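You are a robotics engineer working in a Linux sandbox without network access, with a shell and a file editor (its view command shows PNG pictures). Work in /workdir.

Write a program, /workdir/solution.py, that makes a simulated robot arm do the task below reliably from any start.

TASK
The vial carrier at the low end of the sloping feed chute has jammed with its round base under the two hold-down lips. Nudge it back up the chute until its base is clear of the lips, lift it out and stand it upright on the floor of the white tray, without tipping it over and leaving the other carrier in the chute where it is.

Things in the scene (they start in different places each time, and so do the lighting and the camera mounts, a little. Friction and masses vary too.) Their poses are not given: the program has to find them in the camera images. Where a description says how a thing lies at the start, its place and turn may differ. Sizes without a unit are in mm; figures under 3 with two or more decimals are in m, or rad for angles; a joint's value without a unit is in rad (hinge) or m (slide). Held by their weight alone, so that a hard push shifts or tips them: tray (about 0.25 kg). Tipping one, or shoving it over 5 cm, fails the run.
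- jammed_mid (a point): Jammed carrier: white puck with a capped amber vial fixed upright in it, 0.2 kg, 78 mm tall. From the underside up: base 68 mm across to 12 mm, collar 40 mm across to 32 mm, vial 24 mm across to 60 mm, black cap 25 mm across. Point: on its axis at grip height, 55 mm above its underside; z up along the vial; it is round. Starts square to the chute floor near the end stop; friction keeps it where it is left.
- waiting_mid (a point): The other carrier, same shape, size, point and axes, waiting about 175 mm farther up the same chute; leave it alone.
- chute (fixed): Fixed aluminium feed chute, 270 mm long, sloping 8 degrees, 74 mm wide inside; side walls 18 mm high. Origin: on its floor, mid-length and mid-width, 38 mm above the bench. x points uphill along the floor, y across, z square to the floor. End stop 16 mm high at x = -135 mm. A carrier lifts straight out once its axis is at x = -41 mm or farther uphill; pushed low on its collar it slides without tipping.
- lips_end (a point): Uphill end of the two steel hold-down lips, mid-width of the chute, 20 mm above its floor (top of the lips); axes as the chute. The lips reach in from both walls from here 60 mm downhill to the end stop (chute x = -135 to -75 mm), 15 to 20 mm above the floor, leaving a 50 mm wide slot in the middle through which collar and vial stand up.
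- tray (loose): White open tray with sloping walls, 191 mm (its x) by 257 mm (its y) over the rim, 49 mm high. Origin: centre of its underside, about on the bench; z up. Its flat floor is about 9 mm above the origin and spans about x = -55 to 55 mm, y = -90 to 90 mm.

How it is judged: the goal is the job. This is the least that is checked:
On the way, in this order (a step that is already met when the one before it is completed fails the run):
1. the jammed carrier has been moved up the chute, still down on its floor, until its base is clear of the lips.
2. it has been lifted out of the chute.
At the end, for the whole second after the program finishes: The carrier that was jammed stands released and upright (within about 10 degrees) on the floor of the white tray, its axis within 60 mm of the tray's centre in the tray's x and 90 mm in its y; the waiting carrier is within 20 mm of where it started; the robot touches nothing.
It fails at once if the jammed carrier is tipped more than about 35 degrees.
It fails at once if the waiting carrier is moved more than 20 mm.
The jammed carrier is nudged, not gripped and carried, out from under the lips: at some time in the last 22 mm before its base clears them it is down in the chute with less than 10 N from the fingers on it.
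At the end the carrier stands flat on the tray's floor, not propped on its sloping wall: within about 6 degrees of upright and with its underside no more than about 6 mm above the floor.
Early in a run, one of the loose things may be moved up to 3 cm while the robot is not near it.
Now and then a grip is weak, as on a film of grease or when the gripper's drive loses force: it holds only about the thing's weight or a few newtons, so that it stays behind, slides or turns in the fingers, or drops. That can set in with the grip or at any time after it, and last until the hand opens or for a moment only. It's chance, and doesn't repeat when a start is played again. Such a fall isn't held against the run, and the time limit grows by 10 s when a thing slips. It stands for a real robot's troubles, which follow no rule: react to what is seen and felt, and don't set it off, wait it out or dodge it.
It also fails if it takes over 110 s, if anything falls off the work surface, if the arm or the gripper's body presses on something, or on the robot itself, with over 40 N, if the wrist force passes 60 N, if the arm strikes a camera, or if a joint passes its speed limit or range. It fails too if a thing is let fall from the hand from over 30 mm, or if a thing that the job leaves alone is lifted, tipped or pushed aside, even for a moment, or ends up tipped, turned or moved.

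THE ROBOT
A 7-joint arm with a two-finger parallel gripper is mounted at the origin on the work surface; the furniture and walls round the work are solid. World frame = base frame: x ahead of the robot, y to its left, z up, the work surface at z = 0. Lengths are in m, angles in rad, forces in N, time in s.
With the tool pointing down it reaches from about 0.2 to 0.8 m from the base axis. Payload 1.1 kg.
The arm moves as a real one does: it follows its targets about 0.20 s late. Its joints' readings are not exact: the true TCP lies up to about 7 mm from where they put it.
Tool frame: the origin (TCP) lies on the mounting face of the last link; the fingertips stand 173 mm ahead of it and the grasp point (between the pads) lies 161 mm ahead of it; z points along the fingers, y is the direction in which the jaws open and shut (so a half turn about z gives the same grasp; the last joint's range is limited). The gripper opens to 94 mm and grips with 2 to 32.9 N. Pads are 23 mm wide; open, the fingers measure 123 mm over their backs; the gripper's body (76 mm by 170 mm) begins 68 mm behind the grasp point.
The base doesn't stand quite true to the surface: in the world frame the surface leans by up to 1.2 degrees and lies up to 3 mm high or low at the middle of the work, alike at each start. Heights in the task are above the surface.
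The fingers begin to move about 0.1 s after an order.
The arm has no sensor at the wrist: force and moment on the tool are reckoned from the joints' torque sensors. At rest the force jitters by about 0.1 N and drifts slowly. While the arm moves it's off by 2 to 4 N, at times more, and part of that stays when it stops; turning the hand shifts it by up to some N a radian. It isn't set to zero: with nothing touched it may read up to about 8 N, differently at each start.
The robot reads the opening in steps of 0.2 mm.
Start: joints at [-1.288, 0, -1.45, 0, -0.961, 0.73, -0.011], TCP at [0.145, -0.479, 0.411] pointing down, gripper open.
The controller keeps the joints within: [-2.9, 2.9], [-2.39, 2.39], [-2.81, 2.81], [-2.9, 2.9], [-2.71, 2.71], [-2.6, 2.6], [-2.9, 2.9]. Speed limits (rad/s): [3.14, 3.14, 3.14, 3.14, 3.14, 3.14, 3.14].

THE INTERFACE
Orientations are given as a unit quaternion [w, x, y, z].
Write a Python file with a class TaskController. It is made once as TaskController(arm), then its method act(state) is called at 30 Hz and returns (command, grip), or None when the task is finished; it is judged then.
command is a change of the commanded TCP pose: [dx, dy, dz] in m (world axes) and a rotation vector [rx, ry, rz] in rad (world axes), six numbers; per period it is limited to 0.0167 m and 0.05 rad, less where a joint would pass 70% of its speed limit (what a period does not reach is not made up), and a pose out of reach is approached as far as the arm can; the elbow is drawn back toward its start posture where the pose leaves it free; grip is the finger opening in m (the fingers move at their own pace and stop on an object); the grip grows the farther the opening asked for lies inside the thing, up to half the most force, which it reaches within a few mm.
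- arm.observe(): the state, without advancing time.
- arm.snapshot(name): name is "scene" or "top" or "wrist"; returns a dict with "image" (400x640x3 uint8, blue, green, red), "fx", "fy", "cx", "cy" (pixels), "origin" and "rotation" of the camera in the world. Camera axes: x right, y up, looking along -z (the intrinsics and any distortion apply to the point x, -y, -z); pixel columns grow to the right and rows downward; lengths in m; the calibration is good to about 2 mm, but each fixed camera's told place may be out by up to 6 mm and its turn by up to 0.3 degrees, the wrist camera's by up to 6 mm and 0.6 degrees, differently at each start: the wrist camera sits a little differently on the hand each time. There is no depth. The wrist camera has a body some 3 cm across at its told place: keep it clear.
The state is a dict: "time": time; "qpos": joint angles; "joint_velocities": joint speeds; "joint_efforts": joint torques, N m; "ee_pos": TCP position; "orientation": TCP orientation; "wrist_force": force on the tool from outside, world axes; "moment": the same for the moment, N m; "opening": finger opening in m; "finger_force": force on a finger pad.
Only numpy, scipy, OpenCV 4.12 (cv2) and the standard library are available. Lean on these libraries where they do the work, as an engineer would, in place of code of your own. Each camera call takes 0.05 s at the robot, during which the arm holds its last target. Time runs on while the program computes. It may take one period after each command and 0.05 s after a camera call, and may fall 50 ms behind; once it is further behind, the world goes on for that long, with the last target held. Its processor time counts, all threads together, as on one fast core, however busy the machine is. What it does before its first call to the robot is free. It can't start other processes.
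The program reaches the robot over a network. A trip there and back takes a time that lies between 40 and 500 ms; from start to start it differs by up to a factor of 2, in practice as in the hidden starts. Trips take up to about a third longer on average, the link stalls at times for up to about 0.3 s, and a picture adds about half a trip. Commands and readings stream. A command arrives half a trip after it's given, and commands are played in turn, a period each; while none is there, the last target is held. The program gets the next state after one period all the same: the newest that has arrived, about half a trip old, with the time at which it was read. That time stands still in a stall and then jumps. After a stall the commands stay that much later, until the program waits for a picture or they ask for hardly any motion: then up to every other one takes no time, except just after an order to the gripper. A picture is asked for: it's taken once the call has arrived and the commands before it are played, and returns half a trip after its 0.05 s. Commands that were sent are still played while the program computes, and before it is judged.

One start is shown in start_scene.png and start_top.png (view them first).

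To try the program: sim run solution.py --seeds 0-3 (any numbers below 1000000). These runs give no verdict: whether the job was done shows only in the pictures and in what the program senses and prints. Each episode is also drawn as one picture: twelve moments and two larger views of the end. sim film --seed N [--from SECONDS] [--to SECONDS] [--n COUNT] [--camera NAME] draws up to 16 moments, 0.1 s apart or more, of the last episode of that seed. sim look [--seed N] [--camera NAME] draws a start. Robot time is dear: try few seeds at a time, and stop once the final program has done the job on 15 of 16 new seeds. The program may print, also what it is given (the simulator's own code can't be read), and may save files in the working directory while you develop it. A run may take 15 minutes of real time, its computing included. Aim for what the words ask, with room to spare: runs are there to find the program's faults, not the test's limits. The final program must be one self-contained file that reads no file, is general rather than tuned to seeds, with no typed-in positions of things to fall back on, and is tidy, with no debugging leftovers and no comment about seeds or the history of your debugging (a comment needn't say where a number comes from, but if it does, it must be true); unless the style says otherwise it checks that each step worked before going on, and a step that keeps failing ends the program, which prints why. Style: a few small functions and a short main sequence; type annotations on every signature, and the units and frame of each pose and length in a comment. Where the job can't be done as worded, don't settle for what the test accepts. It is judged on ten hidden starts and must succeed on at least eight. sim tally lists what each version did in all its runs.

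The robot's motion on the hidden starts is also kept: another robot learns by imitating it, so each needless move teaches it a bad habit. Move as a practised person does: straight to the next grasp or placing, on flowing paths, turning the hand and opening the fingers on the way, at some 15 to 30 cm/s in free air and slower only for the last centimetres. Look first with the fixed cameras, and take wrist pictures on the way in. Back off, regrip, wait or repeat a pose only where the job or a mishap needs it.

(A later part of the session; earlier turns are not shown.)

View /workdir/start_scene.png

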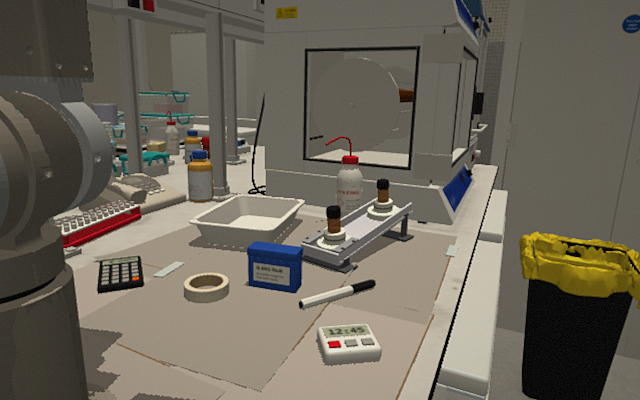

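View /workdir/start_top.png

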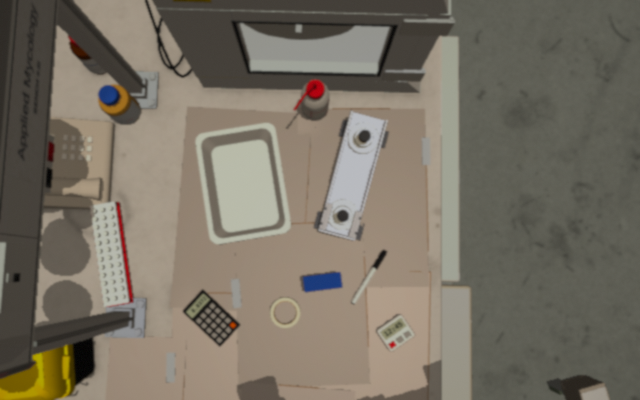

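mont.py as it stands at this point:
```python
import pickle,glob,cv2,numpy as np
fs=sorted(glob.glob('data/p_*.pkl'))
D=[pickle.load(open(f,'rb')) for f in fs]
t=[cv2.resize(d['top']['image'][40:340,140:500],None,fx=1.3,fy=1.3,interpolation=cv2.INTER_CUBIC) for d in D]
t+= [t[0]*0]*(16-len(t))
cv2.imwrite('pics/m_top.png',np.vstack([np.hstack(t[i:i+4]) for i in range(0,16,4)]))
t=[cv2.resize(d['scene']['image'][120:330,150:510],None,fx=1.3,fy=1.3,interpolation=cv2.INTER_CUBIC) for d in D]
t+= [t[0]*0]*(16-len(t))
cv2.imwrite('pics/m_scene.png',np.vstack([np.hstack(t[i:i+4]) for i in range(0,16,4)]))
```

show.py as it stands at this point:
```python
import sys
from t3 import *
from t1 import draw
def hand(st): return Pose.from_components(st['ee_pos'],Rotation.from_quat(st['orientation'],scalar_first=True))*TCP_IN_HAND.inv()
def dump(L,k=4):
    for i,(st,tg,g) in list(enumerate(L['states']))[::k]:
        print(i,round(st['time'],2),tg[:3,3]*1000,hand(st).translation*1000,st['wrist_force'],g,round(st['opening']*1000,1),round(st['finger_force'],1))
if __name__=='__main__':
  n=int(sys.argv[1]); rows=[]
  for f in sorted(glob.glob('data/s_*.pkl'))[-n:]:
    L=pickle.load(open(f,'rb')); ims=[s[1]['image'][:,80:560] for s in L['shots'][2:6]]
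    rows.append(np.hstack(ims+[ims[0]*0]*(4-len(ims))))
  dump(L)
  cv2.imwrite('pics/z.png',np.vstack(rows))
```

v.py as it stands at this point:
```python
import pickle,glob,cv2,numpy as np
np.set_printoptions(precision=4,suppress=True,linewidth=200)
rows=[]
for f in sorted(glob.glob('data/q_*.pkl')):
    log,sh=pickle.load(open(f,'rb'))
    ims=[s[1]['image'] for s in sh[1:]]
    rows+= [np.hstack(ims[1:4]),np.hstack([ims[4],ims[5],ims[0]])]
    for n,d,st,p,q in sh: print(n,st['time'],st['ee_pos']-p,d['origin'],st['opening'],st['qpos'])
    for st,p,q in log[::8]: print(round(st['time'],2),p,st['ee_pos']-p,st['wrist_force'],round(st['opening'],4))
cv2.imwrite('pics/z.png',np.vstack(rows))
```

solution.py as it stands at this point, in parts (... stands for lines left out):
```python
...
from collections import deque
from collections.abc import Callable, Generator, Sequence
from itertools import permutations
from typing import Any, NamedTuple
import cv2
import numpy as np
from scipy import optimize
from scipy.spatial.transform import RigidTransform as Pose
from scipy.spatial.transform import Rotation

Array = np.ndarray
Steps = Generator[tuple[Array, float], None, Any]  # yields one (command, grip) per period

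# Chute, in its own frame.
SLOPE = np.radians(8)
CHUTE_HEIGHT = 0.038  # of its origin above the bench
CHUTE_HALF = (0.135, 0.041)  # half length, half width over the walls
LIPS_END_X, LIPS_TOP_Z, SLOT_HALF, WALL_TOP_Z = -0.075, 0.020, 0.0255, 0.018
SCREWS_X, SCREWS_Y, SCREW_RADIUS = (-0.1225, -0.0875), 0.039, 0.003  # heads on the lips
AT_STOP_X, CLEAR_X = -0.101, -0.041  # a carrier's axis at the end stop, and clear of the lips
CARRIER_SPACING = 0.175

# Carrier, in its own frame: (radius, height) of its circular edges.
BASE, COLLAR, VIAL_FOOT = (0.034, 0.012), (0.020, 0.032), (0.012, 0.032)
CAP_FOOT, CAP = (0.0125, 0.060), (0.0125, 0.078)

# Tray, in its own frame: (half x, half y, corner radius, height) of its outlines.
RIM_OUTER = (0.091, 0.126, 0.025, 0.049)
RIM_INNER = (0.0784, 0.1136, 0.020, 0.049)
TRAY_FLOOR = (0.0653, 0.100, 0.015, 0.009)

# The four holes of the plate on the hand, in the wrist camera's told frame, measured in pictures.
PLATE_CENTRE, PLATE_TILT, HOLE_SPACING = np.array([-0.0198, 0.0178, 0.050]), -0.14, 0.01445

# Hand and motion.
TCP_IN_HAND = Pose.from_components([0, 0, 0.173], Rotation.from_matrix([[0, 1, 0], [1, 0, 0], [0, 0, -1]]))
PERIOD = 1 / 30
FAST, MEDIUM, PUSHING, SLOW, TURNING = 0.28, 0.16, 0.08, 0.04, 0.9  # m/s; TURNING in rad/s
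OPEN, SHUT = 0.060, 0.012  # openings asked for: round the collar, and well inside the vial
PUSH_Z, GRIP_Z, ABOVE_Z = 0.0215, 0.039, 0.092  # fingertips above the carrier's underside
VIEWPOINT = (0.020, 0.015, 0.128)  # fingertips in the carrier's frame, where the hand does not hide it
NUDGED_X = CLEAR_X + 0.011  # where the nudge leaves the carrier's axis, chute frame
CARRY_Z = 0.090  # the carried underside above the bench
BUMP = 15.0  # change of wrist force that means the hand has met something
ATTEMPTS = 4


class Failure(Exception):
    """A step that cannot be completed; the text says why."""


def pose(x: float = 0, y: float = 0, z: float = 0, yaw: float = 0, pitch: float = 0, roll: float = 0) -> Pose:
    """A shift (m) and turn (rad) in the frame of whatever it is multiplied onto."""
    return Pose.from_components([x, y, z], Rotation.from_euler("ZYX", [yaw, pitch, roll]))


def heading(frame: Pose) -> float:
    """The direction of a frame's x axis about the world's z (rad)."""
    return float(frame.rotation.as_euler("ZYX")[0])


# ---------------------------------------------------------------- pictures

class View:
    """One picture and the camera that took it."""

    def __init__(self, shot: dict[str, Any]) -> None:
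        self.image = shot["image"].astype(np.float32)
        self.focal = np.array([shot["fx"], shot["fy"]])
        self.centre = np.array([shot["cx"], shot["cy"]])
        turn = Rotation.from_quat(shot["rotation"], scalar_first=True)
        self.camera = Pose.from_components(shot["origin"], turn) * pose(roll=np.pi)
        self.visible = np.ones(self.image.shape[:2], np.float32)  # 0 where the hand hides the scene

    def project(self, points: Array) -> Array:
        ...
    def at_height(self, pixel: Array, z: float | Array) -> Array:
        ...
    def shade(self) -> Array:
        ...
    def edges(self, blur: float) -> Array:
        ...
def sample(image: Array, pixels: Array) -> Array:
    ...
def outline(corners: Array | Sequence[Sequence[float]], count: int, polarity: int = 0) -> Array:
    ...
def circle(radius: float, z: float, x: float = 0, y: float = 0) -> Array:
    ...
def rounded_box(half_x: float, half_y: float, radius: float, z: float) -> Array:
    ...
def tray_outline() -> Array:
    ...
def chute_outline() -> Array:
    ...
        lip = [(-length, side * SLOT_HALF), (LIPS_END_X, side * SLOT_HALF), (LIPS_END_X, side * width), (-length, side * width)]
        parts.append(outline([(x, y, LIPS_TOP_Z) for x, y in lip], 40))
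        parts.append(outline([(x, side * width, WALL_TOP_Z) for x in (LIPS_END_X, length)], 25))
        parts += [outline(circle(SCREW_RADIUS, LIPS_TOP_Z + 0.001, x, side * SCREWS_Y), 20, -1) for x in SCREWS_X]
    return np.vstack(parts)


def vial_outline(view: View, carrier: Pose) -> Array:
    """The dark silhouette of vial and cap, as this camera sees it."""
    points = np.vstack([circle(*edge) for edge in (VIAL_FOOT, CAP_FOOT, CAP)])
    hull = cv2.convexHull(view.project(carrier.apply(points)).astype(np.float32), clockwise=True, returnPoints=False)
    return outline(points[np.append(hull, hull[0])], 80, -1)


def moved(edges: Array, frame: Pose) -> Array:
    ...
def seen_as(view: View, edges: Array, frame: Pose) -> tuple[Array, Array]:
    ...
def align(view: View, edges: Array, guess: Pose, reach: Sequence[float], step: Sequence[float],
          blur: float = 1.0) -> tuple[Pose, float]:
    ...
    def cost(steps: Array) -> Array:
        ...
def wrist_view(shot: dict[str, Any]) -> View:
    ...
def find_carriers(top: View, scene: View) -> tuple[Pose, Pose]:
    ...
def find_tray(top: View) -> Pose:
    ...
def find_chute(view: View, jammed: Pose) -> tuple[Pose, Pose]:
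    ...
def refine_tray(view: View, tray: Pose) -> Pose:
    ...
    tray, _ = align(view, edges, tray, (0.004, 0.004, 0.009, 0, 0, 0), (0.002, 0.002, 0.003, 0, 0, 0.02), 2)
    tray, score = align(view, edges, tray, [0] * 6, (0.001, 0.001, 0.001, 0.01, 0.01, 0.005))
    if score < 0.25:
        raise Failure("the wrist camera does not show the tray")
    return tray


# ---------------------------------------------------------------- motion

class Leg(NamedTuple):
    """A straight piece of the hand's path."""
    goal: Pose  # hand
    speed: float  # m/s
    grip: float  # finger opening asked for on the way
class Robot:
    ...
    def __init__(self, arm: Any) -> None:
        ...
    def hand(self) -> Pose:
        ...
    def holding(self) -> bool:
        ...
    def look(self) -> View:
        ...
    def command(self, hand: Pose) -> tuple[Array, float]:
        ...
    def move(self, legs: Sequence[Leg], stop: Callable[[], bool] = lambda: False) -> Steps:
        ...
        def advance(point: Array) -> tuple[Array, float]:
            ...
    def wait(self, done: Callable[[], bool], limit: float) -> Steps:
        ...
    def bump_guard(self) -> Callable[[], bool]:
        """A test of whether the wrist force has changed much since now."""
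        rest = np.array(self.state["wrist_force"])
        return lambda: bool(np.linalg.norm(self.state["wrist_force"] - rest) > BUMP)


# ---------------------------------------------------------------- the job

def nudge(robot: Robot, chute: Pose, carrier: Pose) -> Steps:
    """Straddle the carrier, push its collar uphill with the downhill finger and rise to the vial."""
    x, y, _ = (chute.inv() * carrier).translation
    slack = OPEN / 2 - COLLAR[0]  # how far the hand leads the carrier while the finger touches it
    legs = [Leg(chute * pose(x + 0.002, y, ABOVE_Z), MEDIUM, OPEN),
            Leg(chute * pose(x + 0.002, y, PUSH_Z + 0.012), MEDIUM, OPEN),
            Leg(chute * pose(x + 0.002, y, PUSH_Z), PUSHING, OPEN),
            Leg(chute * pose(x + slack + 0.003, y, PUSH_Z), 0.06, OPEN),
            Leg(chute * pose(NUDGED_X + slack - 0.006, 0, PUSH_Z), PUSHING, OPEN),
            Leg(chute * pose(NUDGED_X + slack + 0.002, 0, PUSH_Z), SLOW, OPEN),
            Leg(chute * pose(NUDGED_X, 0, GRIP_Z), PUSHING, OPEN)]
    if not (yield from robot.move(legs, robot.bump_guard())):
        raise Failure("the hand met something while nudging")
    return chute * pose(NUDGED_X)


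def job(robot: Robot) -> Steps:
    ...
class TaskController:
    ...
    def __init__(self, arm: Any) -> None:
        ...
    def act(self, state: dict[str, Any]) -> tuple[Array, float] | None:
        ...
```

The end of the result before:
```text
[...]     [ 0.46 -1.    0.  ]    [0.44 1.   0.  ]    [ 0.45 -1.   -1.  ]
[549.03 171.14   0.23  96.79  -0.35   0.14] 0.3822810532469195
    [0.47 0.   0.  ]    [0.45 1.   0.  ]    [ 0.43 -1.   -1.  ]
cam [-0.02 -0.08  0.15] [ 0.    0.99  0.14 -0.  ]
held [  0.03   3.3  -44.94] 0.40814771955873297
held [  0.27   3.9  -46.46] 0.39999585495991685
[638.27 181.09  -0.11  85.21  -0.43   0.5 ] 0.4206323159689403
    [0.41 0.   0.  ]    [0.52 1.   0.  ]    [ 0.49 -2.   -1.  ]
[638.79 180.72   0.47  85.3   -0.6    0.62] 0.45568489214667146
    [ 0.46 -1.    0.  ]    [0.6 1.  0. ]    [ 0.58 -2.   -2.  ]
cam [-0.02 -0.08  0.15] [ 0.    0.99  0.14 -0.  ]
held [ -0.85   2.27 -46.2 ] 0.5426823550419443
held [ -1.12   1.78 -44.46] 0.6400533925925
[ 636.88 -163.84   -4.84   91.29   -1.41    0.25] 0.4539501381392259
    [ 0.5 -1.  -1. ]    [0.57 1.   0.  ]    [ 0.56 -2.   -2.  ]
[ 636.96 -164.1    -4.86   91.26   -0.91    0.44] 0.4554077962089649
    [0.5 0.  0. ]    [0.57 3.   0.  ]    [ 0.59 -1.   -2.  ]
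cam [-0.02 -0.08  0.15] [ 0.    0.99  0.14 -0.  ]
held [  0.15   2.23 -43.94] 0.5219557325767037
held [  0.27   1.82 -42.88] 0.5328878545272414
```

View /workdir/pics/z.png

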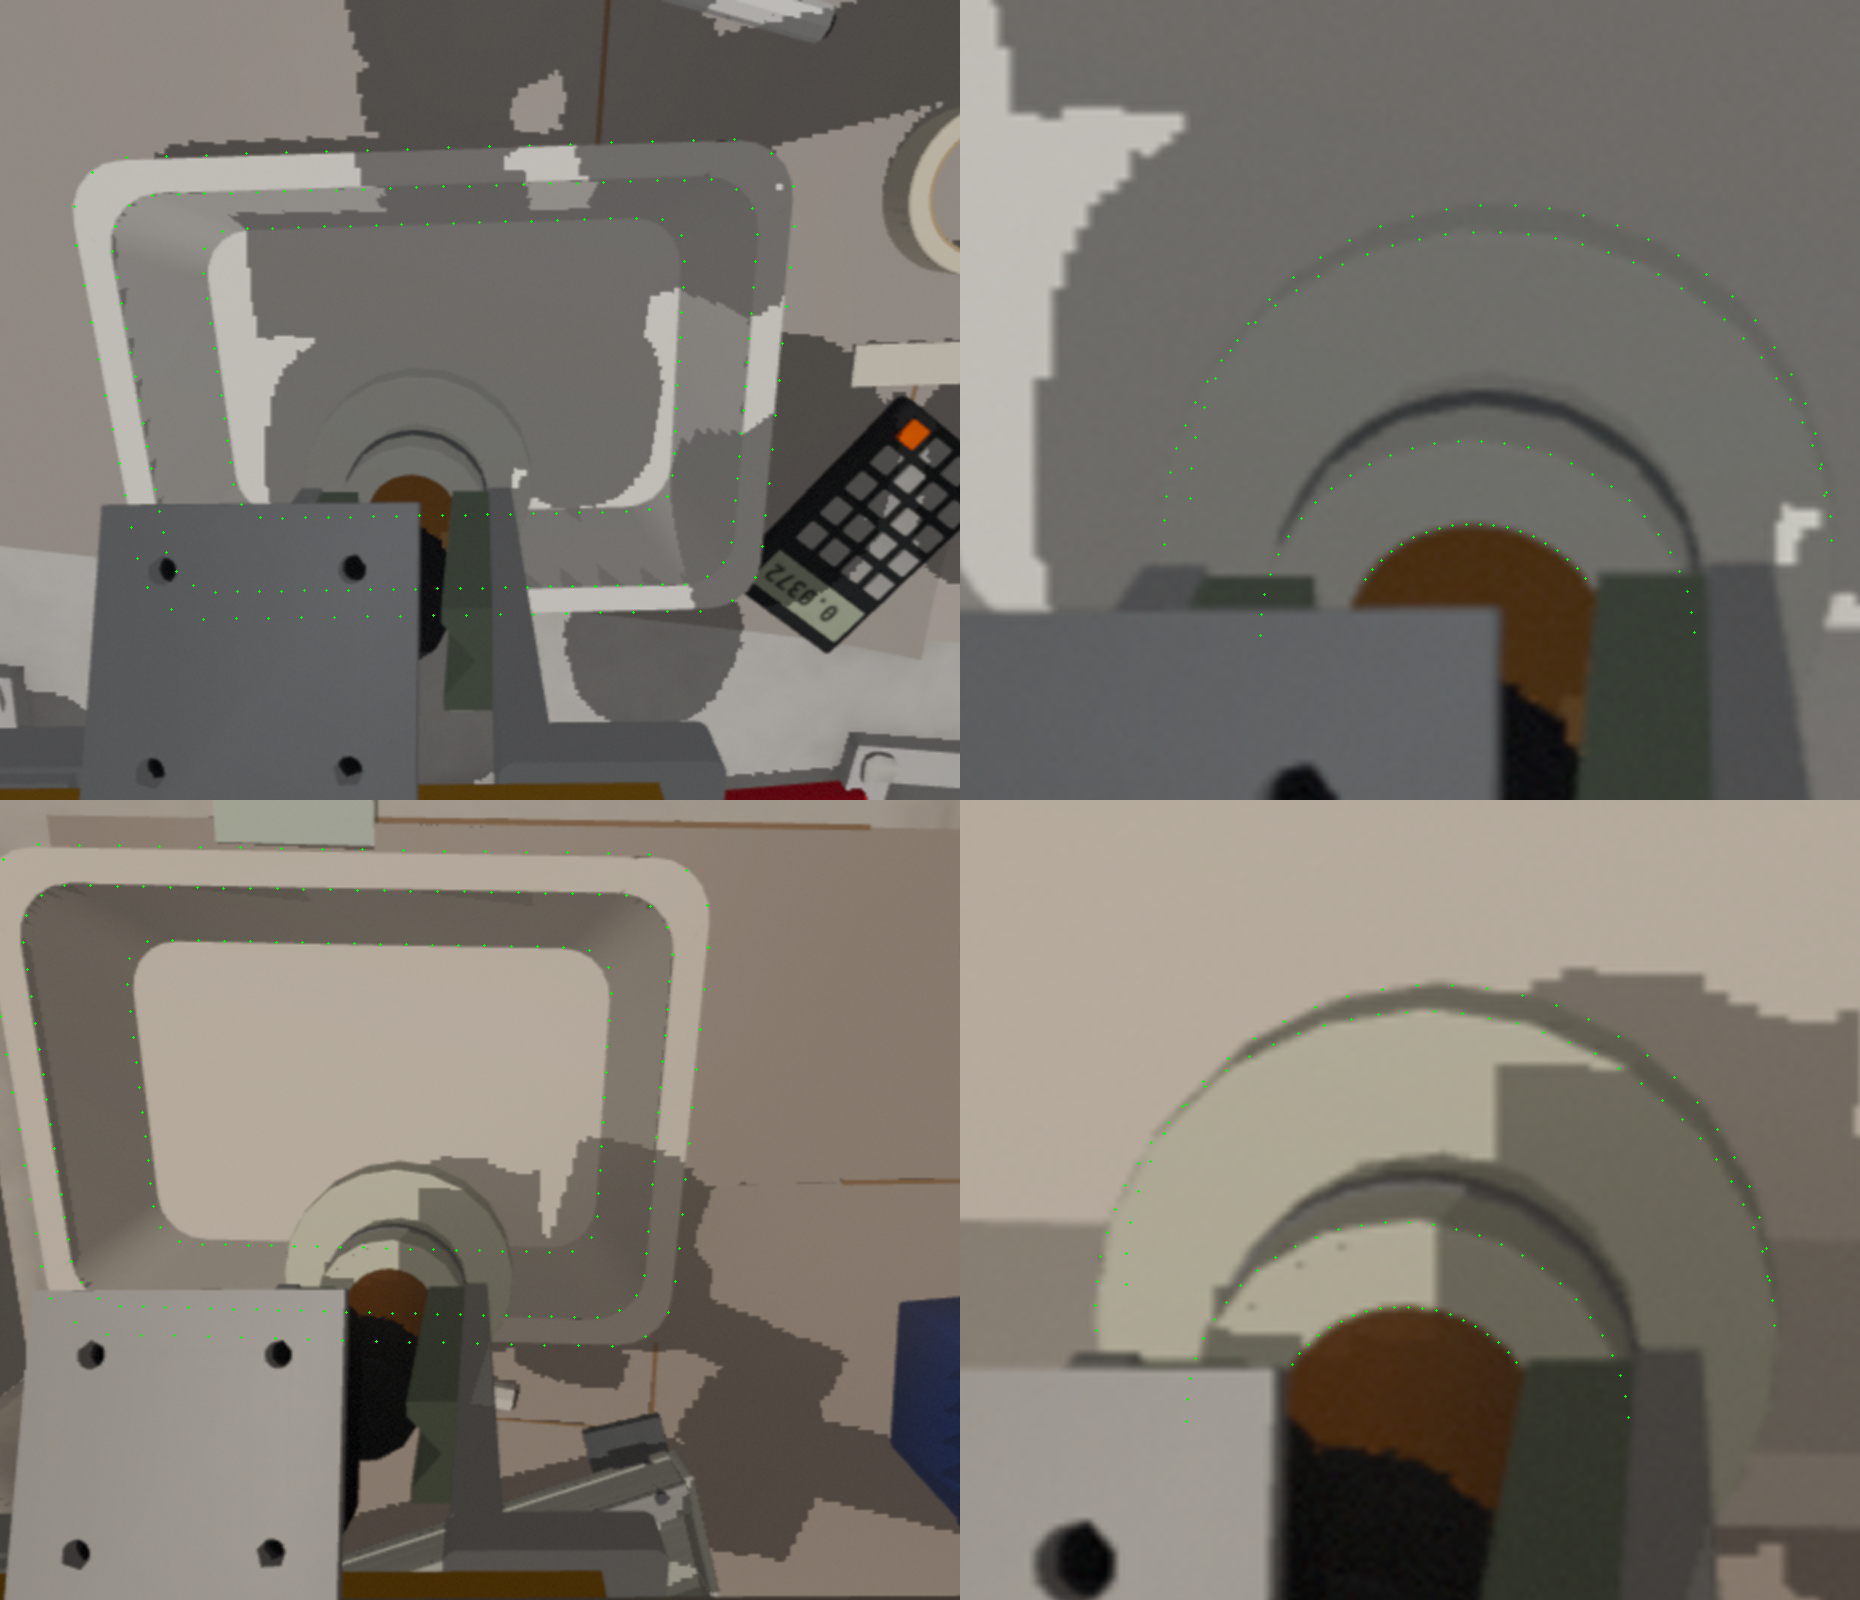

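```bash
cd /workdir; python3 - <<'E'
from show import *
d=pickle.load(open(sorted(glob.glob('data/p_*.pkl'))[0],'rb')); C=hand(d['state']).inv()*View(d['wrist']).camera
np.set_printoptions(precision=4); print(C.translation,C.rotation.as_euler('ZYX'))
s=open('solution.py').read()
s=s.replace("RIM_INNER = (0.0784,","RIM_INNER = (0.0794,").replace("TRAY_FLOOR = (0.0653, 0.100, 0.015,","TRAY_FLOOR = (0.064, 0.099, 0.019,")
s=s.replace("# Tray, in its own frame: (half x, half y, corner radius, height) of its outlines.","# Tray, in its own frame: (half x, half y, corner radius, height) of its edges as pictures show them.")
s=s.replace("# Chute, in its own frame.","# Chute, in its own frame; the width, the slot and the screws as pictures show them.")
s=s.replace("# Carrier, in its own frame: (radius, height) of its circular edges.\nBASE, COLLAR, VIAL_FOOT = (0.034,","# Carrier, in its own frame: (radius, height) of its circular edges; the base as pictures show it.\nBASE, COLLAR, VIAL_FOOT = (0.0333,")
s=s.replace("TRAY_FLOOR = (0.064, 0.099, 0.019, 0.009)\n","TRAY_FLOOR = (0.064, 0.099, 0.019, 0.009)\nFLAT_ZONE = (0.021, 0.056)  # half x, half y within which a carrier's base is all on the flat floor\n")
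s=s.replace("PERIOD = 1 / 30","CAMERA_IN_HAND = Pose.from_components([-0.0225, -0.0764, 0.152], Rotation.from_euler(\"ZYX\", [np.pi, 0, 2.8588]))  # as told\nPERIOD = 1 / 30")
s=s.replace("PUSH_Z, GRIP_Z, ABOVE_Z = 0.0215,","PUSH_Z, GRIP_Z, ABOVE_Z = 0.023,")
s=s.replace("CARRY_Z = 0.090  # the carried underside above the bench","CARRY_Z, HOVER_Z = 0.090, 0.068  # the carried underside above the bench: on the way, and over the tray")
s=s.replace('''def pose(x''','''class Mishap(Exception):
    """A step that went wrong and can be tried again; the carrier is somewhere about `near`."""

    def __init__(self, what: str, near: Pose) -> None:
        super().__init__(what)
        self.near = near


def pose(x''',1)
s=s.replace('''# ---------------------------------------------------------------- pictures''','''def lean(frame: Pose) -> float:
    """The angle between a frame's z axis and that of the frame it is given in (rad)."""
    return float(np.arccos(min(frame.as_matrix()[2, 2], 1.0)))


# ---------------------------------------------------------------- pictures''')
s=s.replace('''def vial_outline(''','''def held_outline() -> Array:
    """The side of a carrier that the wrist camera sees below the fingers."""
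    near_side = slice(24, None)
    return np.vstack([outline(circle(*BASE)[near_side], 40), outline(circle(BASE[0], 0.001)[near_side], 30),
                      outline(circle(*COLLAR)[near_side], 30, 1), outline(circle(*VIAL_FOOT)[28:45], 20, -1)])


def vial_outline(''')
s=s.replace('''# ---------------------------------------------------------------- motion''','''def find_slide(view: View) -> float:
    """How far the held carrier has slid down in the fingers (m); 0 if too little to tell."""
    hand = view.told * CAMERA_IN_HAND.inv()
    held, score = align(view, held_outline(), hand * pose(z=-GRIP_Z - 0.016), (0, 0.008, 0.022, 0, 0, 0),
                        (0.001, 0.001, 0.002, 0, 0, 0))
    slide = -(hand.inv() * held).translation[2] - GRIP_Z
    return float(slide) if score > 0.3 and slide > 0.007 else 0.0


def support_under(point: Array, chute: Pose, tray: Pose, yaw: float) -> Pose:
    """The pose of a carrier standing below a world point: in the chute, in the tray or on the bench."""
    x, y, _ = chute.inv().apply(point)
    if abs(x) < CHUTE_HALF[0] and abs(y) < CHUTE_HALF[1]:
        return chute * pose(x, y)
    in_tray = np.all(np.abs(tray.inv().apply(point)[:2]) < RIM_INNER[:2])
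    z = tray.translation[2] + TRAY_FLOOR[3] if in_tray else chute.translation[2] - CHUTE_HEIGHT
    return pose(point[0], point[1], z, yaw)


def find_released(view: View, near: Pose, chute: Pose, tray: Pose, waiting: Pose) -> Pose:
    """The carrier, standing or propped within some 7 cm of `near`, in a wrist picture."""
    other = view.project(waiting.apply(np.vstack([circle(0.025, z) for z in (VIAL_FOOT[1], CAP[1])])))
    cv2.fillConvexPoly(view.visible, cv2.convexHull(other.astype(np.int32)), 0)
    floor = support_under(near.translation, chute, tray, heading(near))
    carrier, _ = align(view, vial_outline(view, floor), floor, (0.075, 0.075, 0, 0, 0, 0), (0.003, 0.003, 0, 0, 0, 0), 2.5)
    floor = support_under(carrier.translation, chute, tray, heading(near))
    carrier, flat_score = align(view, vial_outline(view, floor), floor, (0.02, 0.02, 0, 0, 0, 0), (0.002, 0.002, 0, 0, 0, 0), 1.5)
    propped, grip_point = carrier, pose(z=0.055)
    for _ in range(3):
        edges = moved(vial_outline(view, propped), grip_point.inv())
        turned, score = align(view, edges, propped * grip_point, (0.004, 0.004, 0, 0.2, 0.2, 0), (0.002, 0.002, 0, 0.1, 0.1, 0), 1.5)
        propped = turned * grip_point.inv()
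        local = floor.inv() * propped  # a leaning carrier rests on the edge of its base
        propped = pose(z=BASE[0] * np.sin(lean(local)) - local.translation[2]) * propped
    if score < 0.55:
        raise Failure("the wrist camera does not show the carrier standing where it was let go")
    return carrier if flat_score > score - 0.1 or lean(local) < 0.1 else propped


# ---------------------------------------------------------------- motion''')
s=s.replace('''        self.camera = Pose.from_components(shot["origin"], turn) * pose(roll=np.pi)
''','''        self.told = Pose.from_components(shot["origin"], turn) * pose(roll=np.pi)
        self.camera = self.told  # the best estimate of the camera's pose
''')
a=s.index("def nudge("); b=s.index("class TaskController")
s=s[:a]+'''def inspect(robot: Robot, find: Callable[[View], Any]) -> Steps:
    """What `find` makes of a wrist picture; a poor picture is taken again from a little aside."""
    for aside in (pose(0, 0.02, 0.01), pose(-0.03, 0, 0.01)):
        try:
            return find(robot.look())
        except Failure as failure:
            print(f"Looking again: {failure}.")
        yield from robot.move([Leg(robot.target * aside, MEDIUM, robot.grip)])
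    return find(robot.look())


def under_lips(carrier: Pose, chute: Pose) -> bool:
    """Whether the carrier stands in the chute with its base at or under the lips."""
    x, y, _ = chute.inv().apply(carrier.translation)
    return -CHUTE_HALF[0] < x < CLEAR_X + 0.004 and abs(y) < 0.01


def stands_in_tray(carrier: Pose, tray: Pose) -> bool:
    """Whether the carrier is upright with all of its base on the tray's flat floor."""
    local = tray.inv() * carrier
    return lean(local) < 0.1 and bool(np.all(np.abs(local.translation[:2]) < FLAT_ZONE))


def nudge(robot: Robot, carrier: Pose, chute: Pose) -> Steps:
    """Straddle the carrier, push its collar uphill with the downhill finger and rise to the vial.

    Returns where the carrier should now stand; `grip` confirms it by finding the vial there.
    """
    x, y, _ = chute.inv().apply(carrier.translation)
    lead = OPEN / 2 - COLLAR[0]  # of the hand over the carrier's axis while the finger touches the collar
    path = [(x + 0.002, y, ABOVE_Z, MEDIUM), (x + 0.002, y, PUSH_Z + 0.012, MEDIUM), (x + 0.002, y, PUSH_Z, PUSHING),
            (NUDGED_X + lead - 0.004, 0, PUSH_Z, PUSHING), (NUDGED_X + lead + 0.002, 0, PUSH_Z, SLOW),
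            (NUDGED_X, 0, GRIP_Z, PUSHING)]
    if not (yield from robot.move([Leg(chute * pose(*point), speed, OPEN) for *point, speed in path], robot.bump_guard())):
        raise Mishap("the hand met something while nudging", carrier)
    return chute * pose(NUDGED_X)


def reach(robot: Robot, carrier: Pose) -> Steps:
    """Lower the open fingers round the vial of a carrier that stands free."""
    path = [(ABOVE_Z, MEDIUM), (GRIP_Z + 0.012, MEDIUM), (GRIP_Z, SLOW)]
    if not (yield from robot.move([Leg(carrier * pose(z=z), speed, OPEN) for z, speed in path], robot.bump_guard())):
        raise Mishap("the hand met something on the way to the vial", carrier)


def grip(robot: Robot, carrier: Pose) -> Steps:
    """Close on the vial and confirm it by opening and force; a feeble grip is taken anew."""
    for _ in range(2):
        robot.grip = SHUT
        if (yield from robot.wait(lambda: robot.holding() and robot.state["finger_force"] > 8, 1.8)):
            return
        if not robot.holding():
            break
        print("The grip is feeble; taking it anew.")
        yield from release(robot)
    raise Mishap("the fingers have no firm hold of the vial", carrier)


def release(robot: Robot) -> Steps:
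    """Open the fingers until they are clear of the vial."""
    robot.grip = OPEN
    if not (yield from robot.wait(lambda: robot.state["opening"] > 0.030, 3.0)):
        raise Failure("the fingers do not open")


def check_held(robot: Robot, near: Pose) -> None:
    """Raise a Mishap if the vial is no longer between the fingers."""
    if not robot.holding():
        raise Mishap("the carrier slipped out of the fingers", near)


def carry(robot: Robot, carrier: Pose, chute: Pose, tray: Pose) -> Steps:
    """Lift the carrier straight out, swing it away from its neighbour and bring it upright over the tray."""
    yaw = heading(tray) + np.pi / 2  # lengthwise, the whole hand stays within the tray's outline
    yaw -= np.pi * round((yaw - heading(robot.target)) / np.pi)
    lift = carrier * pose(z=GRIP_Z + max(0.03, CARRY_Z - 0.008 - carrier.translation[2]))
    hover = pose(*tray.translation[:2], HOVER_Z + GRIP_Z, yaw)
    legs = [Leg(carrier * pose(z=GRIP_Z + 0.008), PUSHING, SHUT), Leg(lift, MEDIUM, SHUT)]
    aside = chute.inv().apply(tray.translation)[1] - chute.inv().apply(carrier.translation)[1]
    if abs(aside) > 0.12:
        back = lift.translation - hover.translation
        legs += [Leg(lift * pose(0.008, np.copysign(0.04, aside), 0.008), FAST, SHUT),
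                 Leg(pose(*back[:2] * 0.04 / np.hypot(*back[:2]), CARRY_Z - HOVER_Z) * hover, FAST, SHUT)]
    legs.append(Leg(hover, FAST, SHUT))
    bumped, last_held = robot.bump_guard(), robot.hand()

    def trouble() -> bool:
        nonlocal last_held
        if robot.holding():
            last_held = robot.hand()
        return bumped() or not robot.holding()

    if (yield from robot.move(legs, trouble)):
        return
    check_held(robot, support_under(last_held.translation, chute, tray, heading(last_held)))
    yield from robot.move([Leg(lift, MEDIUM, SHUT), Leg(carrier * pose(z=GRIP_Z), PUSHING, SHUT)])
    raise Mishap("the carrier caught on something and was put back", carrier)


def set_down(robot: Robot, tray: Pose, slide: float) -> Steps:
    """Lower the carrier onto the middle of the tray's floor; returns its pose there."""
    spot = pose(*tray.apply([0, 0, TRAY_FLOOR[3]]), heading(robot.target))
    touch, bumped = spot * pose(z=GRIP_Z + slide), robot.bump_guard()
    legs = [Leg(touch * pose(z=0.010), MEDIUM, SHUT), Leg(touch * pose(z=-0.002), SLOW, SHUT)]
    yield from robot.move(legs, lambda: bumped() or not robot.holding())
    yield from robot.wait(lambda: bumped() or not robot.holding()
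                          or robot.hand().translation[2] < touch.translation[2] + 0.003, 1.2)
    check_held(robot, spot)
    return spot


def withdraw(robot: Robot, near: Pose) -> Steps:
    """Let go, rise clear of the vial and go to where the wrist camera has a view of `near`."""
    yield from release(robot)
    height = near.inv().apply(robot.target.translation)[2]
    legs = [Leg(robot.target * pose(z=ABOVE_Z - height), MEDIUM, OPEN)] if height < ABOVE_Z else []
    viewpoint = near * pose(*VIEWPOINT) * pose(z=max(0.0, height + 0.02 - VIEWPOINT[2]))
    yield from robot.move([*legs, Leg(viewpoint, MEDIUM, OPEN)])


def job(robot: Robot) -> Steps:
    """The main sequence."""
    top, scene = View(robot.arm.snapshot("top")), View(robot.arm.snapshot("scene"))
    (carrier, waiting), tray = find_carriers(top, scene), find_tray(top)
    yield from robot.move([Leg(carrier * pose(*VIEWPOINT), FAST, OPEN)])
    chute, carrier = yield from inspect(robot, lambda view: find_chute(view, carrier))

    for _ in range(ATTEMPTS):
        try:
            if under_lips(carrier, chute):
                carrier = yield from nudge(robot, carrier, chute)
            else:
                yield from reach(robot, carrier)
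            yield from grip(robot, carrier)
            yield from carry(robot, carrier, chute, tray)
            tray, slide = yield from inspect(robot, lambda view: (refine_tray(view, tray), find_slide(view)))
            near = yield from set_down(robot, tray, slide)
        except Mishap as mishap:
            print(f"Mishap: {mishap}.")
            near = mishap.near
        yield from withdraw(robot, near)
        carrier, tray = yield from inspect(robot, lambda view: survey(view, near, chute, tray, waiting))
        if stands_in_tray(carrier, tray):
            print("Done: the carrier stands upright on the tray's floor.")
            return
    raise Failure(f"the carrier does not stand in the tray after {ATTEMPTS} attempts")


'''+s[b:]
s=s.replace('''# ---------------------------------------------------------------- motion''','''def survey(view: View, near: Pose, chute: Pose, tray: Pose, waiting: Pose) -> tuple[Pose, Pose]:
    """The released carrier and the tray; the tray is measured anew if the carrier is about it."""
    if np.all(np.abs(tray.inv().apply(near.translation)[:2]) < RIM_OUTER[:2]):
        tray = refine_tray(view, tray)
    return find_released(view, near, chute, tray, waiting), tray


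# ---------------------------------------------------------------- motion''')
open('solution.py','w').write(s)
E
cat > t5.py <<'E'
from show import *
for f in sorted(glob.glob('data/s_*.pkl'))[:3]:
    L=pickle.load(open(f,'rb')); sh=L['shots']; tr=find_tray(View(sh[0][1])); c,wt=find_carriers(View(sh[0][1]),View(sh[1][1]))
    ch,c=find_chute(wrist_view(sh[2][1]),c)
    w=wrist_view(sh[4][1]); tr=refine_tray(w,tr); print(P(tr),S[-1])
    for k in (3,4):
        w=wrist_view(sh[k][1]); H=w.told*CAMERA_IN_HAND.inv()
        h,s=al(w,held_outline(),H*pose(z=-.055),(0,.008,.022,0,0,0),(.001,.001,.002,0,0,0)); print('held',P(H.inv()*h)[:3],s,find_slide(w),P(H))
    for o in (pose(),pose(.05,-.04)):
        S.clear(); t=time.process_time();r,t2=survey(wrist_view(sh[5][1]),pose(*tr.translation,heading(H))*o,ch,tr,wt); print(P(t2.inv()*r),stands_in_tray(r,t2),np.array(S),time.process_time()-t)
        S.clear(); r,t2=survey(wrist_view(sh[2][1]),c*o,ch,tr,wt); print(P(c.inv()*r),under_lips(r,ch),np.array(S))
E
python3 t5.py
```

```text
[-0.0224 -0.0765  0.1522] [ 3.141  -0.0008  2.8587]
[549.06 170.59   0.27  96.8    0.79   0.34] 0.4550525061525863
held [ -0.62   1.49 -40.37] 0.3984420425428985 0.0 [ 519.91 -158.15   70.87  -19.67   -7.93   -0.18]
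held [ -0.18   2.3  -42.48] 0.38830993414149545 0.0 [550.61 176.96 135.16   5.41  -0.61  -0.11]
[  0.72  -1.32   9.   -91.3    0.14   0.48] True [0.58 0.62 0.47 0.48 0.45 0.84 0.78 0.87 0.84 0.84] 0.2586199090000001
[ 0.01 -0.45 -0.    0.    0.    0.  ] True [0.59 0.62 0.81 0.74 0.82 0.8  0.79]
[  0.74  -1.31   9.   -91.3    0.14   0.48] True [0.58 0.62 0.47 0.48 0.45 0.51 0.78 0.87 0.84 0.84] 0.2668748329999997
[ 0.01 -0.46  0.    0.    0.    0.  ] True [0.59 0.62 0.52 0.74 0.82 0.8  0.79]
[638.05 179.99   0.14  85.34   1.36   1.55] 0.4738040892889393
held [ -1.33   0.52 -41.78] 0.5240010963519751 0.0 [ 593.56 -188.66   69.54  -16.65   -7.93   -0.07]
held [ -1.58   0.04 -40.07] 0.6318483626123622 0.0 [631.22 160.85 135.86  -5.13  -0.65  -0.2 ]
[ -0.24   0.25   9.   -90.37  -0.48   0.87] True [0.69 0.73 0.58 0.59 0.55 0.8  0.74 0.83 0.8  0.8 ] 0.2692194840000002
[-0.05 -0.18  0.    0.    0.    0.  ] True [0.68 0.74 0.82 0.76 0.86 0.84 0.84]
[ -0.32   0.29   8.99 -90.37  -0.48   0.87] True [0.69 0.73 0.58 0.59 0.55 0.52 0.74 0.83 0.81 0.8 ] 0.2399967779999992
[-0.01 -0.22  0.    0.    0.    0.  ] True [0.68 0.74 0.51 0.76 0.86 0.84 0.84]
[ 636.79 -164.26   -5.06   91.18    0.04    0.52] 0.5382420076453274
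held [ -0.42   0.64 -39.74] 0.5020208177764208 0.0 [573.33  67.18  72.45  17.69  -7.93  -0.02]
held [ -0.3    0.21 -38.94] 0.5130523718326405 0.0 [ 610.42 -129.2   135.04    2.7    -0.86    0.01]
[ -1.26  -0.27   9.   -88.57  -0.55   0.2 ] True [0.76 0.8  0.61 0.59 0.54 0.84 0.79 0.87 0.86 0.86] 0.2122857060000003
[ 0. -0. -0.  0.  0.  0.] True [0.76 0.8  0.84 0.81 0.88 0.87 0.87]
[ -1.32  -0.26   9.   -88.57  -0.55   0.2 ] True [0.76 0.8  0.61 0.59 0.54 0.51 0.79 0.87 0.86 0.86] 0.2461291679999995
[ 0.01 -0.01 -0.    0.    0.    0.  ] True [0.76 0.8  0.52 0.81 0.88 0.87 0.87]
```

```bash
cd /workdir; python3 - <<'E'
s=open('solution.py').read()
s=s.replace("CARRY_Z - 0.008 - carrier","CARRY_Z - carrier").replace("np.copysign(0.04, aside), 0.008)","np.copysign(0.04, aside), 0.003)").replace("[-0.0225, -0.0764, 0.152]","[-0.0224, -0.0765, 0.1522]")
open('solution.py','w').write(s)
E
cat solution.py wrap_tail.py > dev.py; sim run dev.py --seeds 20-27
cat > fin.py <<'E'
from show import *
n=int(sys.argv[1]); ims=[]
for f in sorted(glob.glob('data/s_*.pkl'))[-n:]:
    L=pickle.load(open(f,'rb')); sh=L['shots']; St=L['states']
    ims.append(np.hstack([sh[k][1]['image'][30:330,100:500] for k in (2,-1)]))
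    c,wt=find_carriers(View(sh[0][1]),View(sh[1][1])); ch,c=find_chute(wrist_view(sh[2][1]),c)
    loc=np.array([ch.inv().apply(hand(s[0]).translation) for s in St])*1000; g=np.array([s[2] for s in St]); F=np.array([s[0]['wrist_force'] for s in St]); ff=np.array([s[0]['finger_force'] for s in St])
    i=np.argmax(g<.02); j=len(g)-np.argmax(g[::-1]<.02)
    print(f[-11:],'x0',ch.inv().apply(c.translation)[:2]*1000,'wait',round(ch.inv().apply(wt.translation)[0]*1000),'minz %.1f maxx %.1f'%(loc[:i+10,2].min(),loc[:i+12,0].max()),'pushF %.1f'%ff[:i].max(),'dFz at release',F[j-4:j+20:4,2]-F[j-15,2],'minff %.1f'%ff[i+30:j].min())
ims+=[ims[0]*0]*(len(ims)%2)
cv2.imwrite('pics/z.png',np.vstack([np.hstack(ims[i:i+2]) for i in range(0,len(ims),2)]))
E
python3 fin.py 8
```

View /workdir/pics/z.png

```text
seed 20: ran (14.97 s, 0.44 s of it while the program computed)
  peaks (forces smoothed over 0.04 s; joint_speed as a share of its limit): {'wrist_N': 7.86, 'joint_speed': 0.31}
  printed:
    Done: the carrier stands upright on the tray's floor.
    /workdir/data/s_1799217742.117.pkl [0.3, 0.78, 0.41, 0.35, 0.5, 0.79, 0.79, 0.8, 0.38, 0.37, 0.82, 0.75, 0.75, 0.33, 0.46, 0.4, 0.31, 0.74, 0.76, 0.46, 0.44, 0.38, 0.83, 0.76, 0.87, 0.86, 0.86]
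seed 21: ran (14.03 s, 0.5 s of it while the program computed)
  peaks (forces smoothed over 0.04 s; joint_speed as a share of its limit): {'wrist_N': 9.43, 'joint_speed': 0.3}
  printed:
    Done: the carrier stands upright on the tray's floor.
    /workdir/data/s_1799217738.865.pkl [0.32, 0.75, 0.4, 0.36, 0.78, 0.8, 0.81, 0.78, 0.45, 0.45, 0.7, 0.79, 0.81, 0.61, 0.59, 0.54, 0.47, 0.76, 0.8, 0.63, 0.62, 0.57, 0.81, 0.76, 0.86, 0.84, 0.84]
seed 22: ran (14.87 s, 0.62 s of it while the program computed)
  peaks (forces smoothed over 0.04 s; joint_speed as a share of its limit): {'wrist_N': 3.26, 'joint_speed': 0.26}
  printed:
    Done: the carrier stands upright on the tray's floor.
    /workdir/data/s_1799217741.079.pkl [0.35, 0.75, 0.28, 0.35, 0.8, 0.7, 0.75, 0.8, 0.47, 0.49, 0.68, 0.74, 0.78, 0.38, 0.56, 0.51, 0.52, 0.74, 0.78, 0.6, 0.59, 0.54, 0.85, 0.77, 0.88, 0.86, 0.85]
seed 23: ran (14.27 s, 0.52 s of it while the program computed)
  peaks (forces smoothed over 0.04 s; joint_speed as a share of its limit): {'wrist_N': 13.52, 'joint_speed': 0.31}
  printed:
    Done: the carrier stands upright on the tray's floor.
    /workdir/data/s_1799217739.373.pkl [0.28, 0.8, 0.26, 0.39, 0.69, 0.7, 0.75, 0.76, 0.45, 0.45, 0.64, 0.68, 0.73, 0.52, 0.51, 0.46, 0.59, 0.68, 0.74, 0.54, 0.54, 0.49, 0.81, 0.75, 0.86, 0.83, 0.83]
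seed 24: ran (15.67 s, 0.57 s of it while the program computed)
  peaks (forces smoothed over 0.04 s; joint_speed as a share of its limit): {'wrist_N': 3.16, 'joint_speed': 0.29}
  printed:
    Done: the carrier stands upright on the tray's floor.
    /workdir/data/s_1799217763.487.pkl [0.26, 0.75, 0.14, 0.15, 0.72, 0.79, 0.82, 0.82, 0.54, 0.56, 0.71, 0.79, 0.82, 0.26, 0.41, 0.39, 0.44, 0.79, 0.82, 0.56, 0.54, 0.52, 0.83, 0.77, 0.87, 0.85, 0.85]
seed 25: ran (13.82 s, 0.42 s of it while the program computed)
  peaks (forces smoothed over 0.04 s; joint_speed as a share of its limit): {'wrist_N': 4.71, 'joint_speed': 0.29}
  printed:
    Done: the carrier stands upright on the tray's floor.
    /workdir/data/s_1799217764.594.pkl [0.2, 0.78, 0.24, 0.37, 0.75, 0.71, 0.77, 0.77, 0.57, 0.58, 0.71, 0.76, 0.79, 0.51, 0.51, 0.47, 0.6, 0.76, 0.8, 0.56, 0.55, 0.51, 0.83, 0.76, 0.86, 0.85, 0.84]
seed 26: ran (13.67 s, 0.5 s of it while the program computed)
  peaks (forces smoothed over 0.04 s; joint_speed as a share of its limit): {'wrist_N': 4.3, 'joint_speed': 0.29}
  printed:
    Done: the carrier stands upright on the tray's floor.
    /workdir/data/s_1799217764.627.pkl [0.22, 0.74, 0.1, 0.18, 0.82, 0.71, 0.77, 0.7, 0.57, 0.58, 0.64, 0.7, 0.76, 0.52, 0.52, 0.46, 0.63, 0.71, 0.76, 0.64, 0.64, 0.6, 0.82, 0.74, 0.88, 0.84, 0.84]
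seed 27: ran (22.82 s, 0.33 s of it while the program computed)
  peaks (forces smoothed over 0.04 s; joint_speed as a share of its limit): {'wrist_N': 12.4, 'joint_speed': 0.31}
  printed:
    Mishap: the hand met something while nudging.
    Mishap: the fingers have no firm hold of the vial.
    Mishap: the fingers have no firm hold of the vial.
    Mishap: the fingers have no firm hold of the vial.
    Stopped: the carrier does not stand in the tray after 4 attempts.
    /workdir/data/s_1799217773.348.pkl [0.31, 0.76, 0.4, 0.12, 0.79, 0.72, 0.75, 0.79, 0.43, 0.43, 0.76, 0.72, 0.75, 0.49, 0.83, 0.84, 0.84, 0.84, 0.71, 0.75, 0.86, 0.85, 0.85, 0.85, 0.85, 0.71, 0.75, 0.85, 0.84, 0.84, 0.84, 0.84, 0.71, 0.75, 0.86, 0.84, 0.85, 0.85, 0.85]
seed 20 drawn, picture: /workdir/pics/film_30_20.png
seed 21 drawn, picture: /workdir/pics/film_30_21.png
seed 22 drawn, picture: /workdir/pics/film_30_22.png
seed 23 drawn, picture: /workdir/pics/film_30_23.png
seed 24 drawn, picture: /workdir/pics/film_30_24.png
seed 25 drawn, picture: /workdir/pics/film_30_25.png
seed 26 drawn, picture: /workdir/pics/film_30_26.png
seed 27 drawn, picture: /workdir/pics/film_30_27.png
8 run
738.865.pkl x0 [-86.73  -0.6 ] wait 95 minz 21.7 maxx -22.0 pushF 0.5 dFz at release [ 0.36  1.93 10.47  8.62  4.75  3.82] minff 16.4
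739.373.pkl x0 [-90.05   0.31] wait 84 minz 21.5 maxx -22.0 pushF 0.6 dFz at release [14.16 16.12 16.14 16.06 16.47  3.59] minff 16.4
741.079.pkl x0 [-88.82   0.78] wait 86 minz 21.6 maxx -22.8 pushF 0.5 dFz at release [-0.51 -0.27 -0.5  -0.19  1.88  1.95] minff 16.4
742.117.pkl x0 [-91.32   2.53] wait 82 minz 21.4 maxx -21.6 pushF 0.4 dFz at release [ 0.71 -0.64 -0.18 -0.13 -0.1   1.45] minff 25.2
763.487.pkl x0 [-84.79   0.65] wait 85 minz 21.5 maxx -21.7 pushF 0.4 dFz at release [-0.42  0.17  0.65  3.6   3.56  3.86] minff 16.4
764.594.pkl x0 [-94.4    0.54] wait 82 minz 21.4 maxx -22.2 pushF 1.7 dFz at release [-1.48 -1.58  3.21  4.92  0.75  0.78] minff 16.4
764.627.pkl x0 [-94.27   1.68] wait 86 minz 21.4 maxx -22.0 pushF 0.7 dFz at release [-0.9  -0.35  2.75  5.5   2.73  1.76] minff 16.4
773.348.pkl x0 [-82.02   2.83] wait 92 minz 23.1 maxx -22.0 pushF 9.2 dFz at release [-0.04 -0.11  3.6   3.37 -5.6  -4.88] minff 0.0
```

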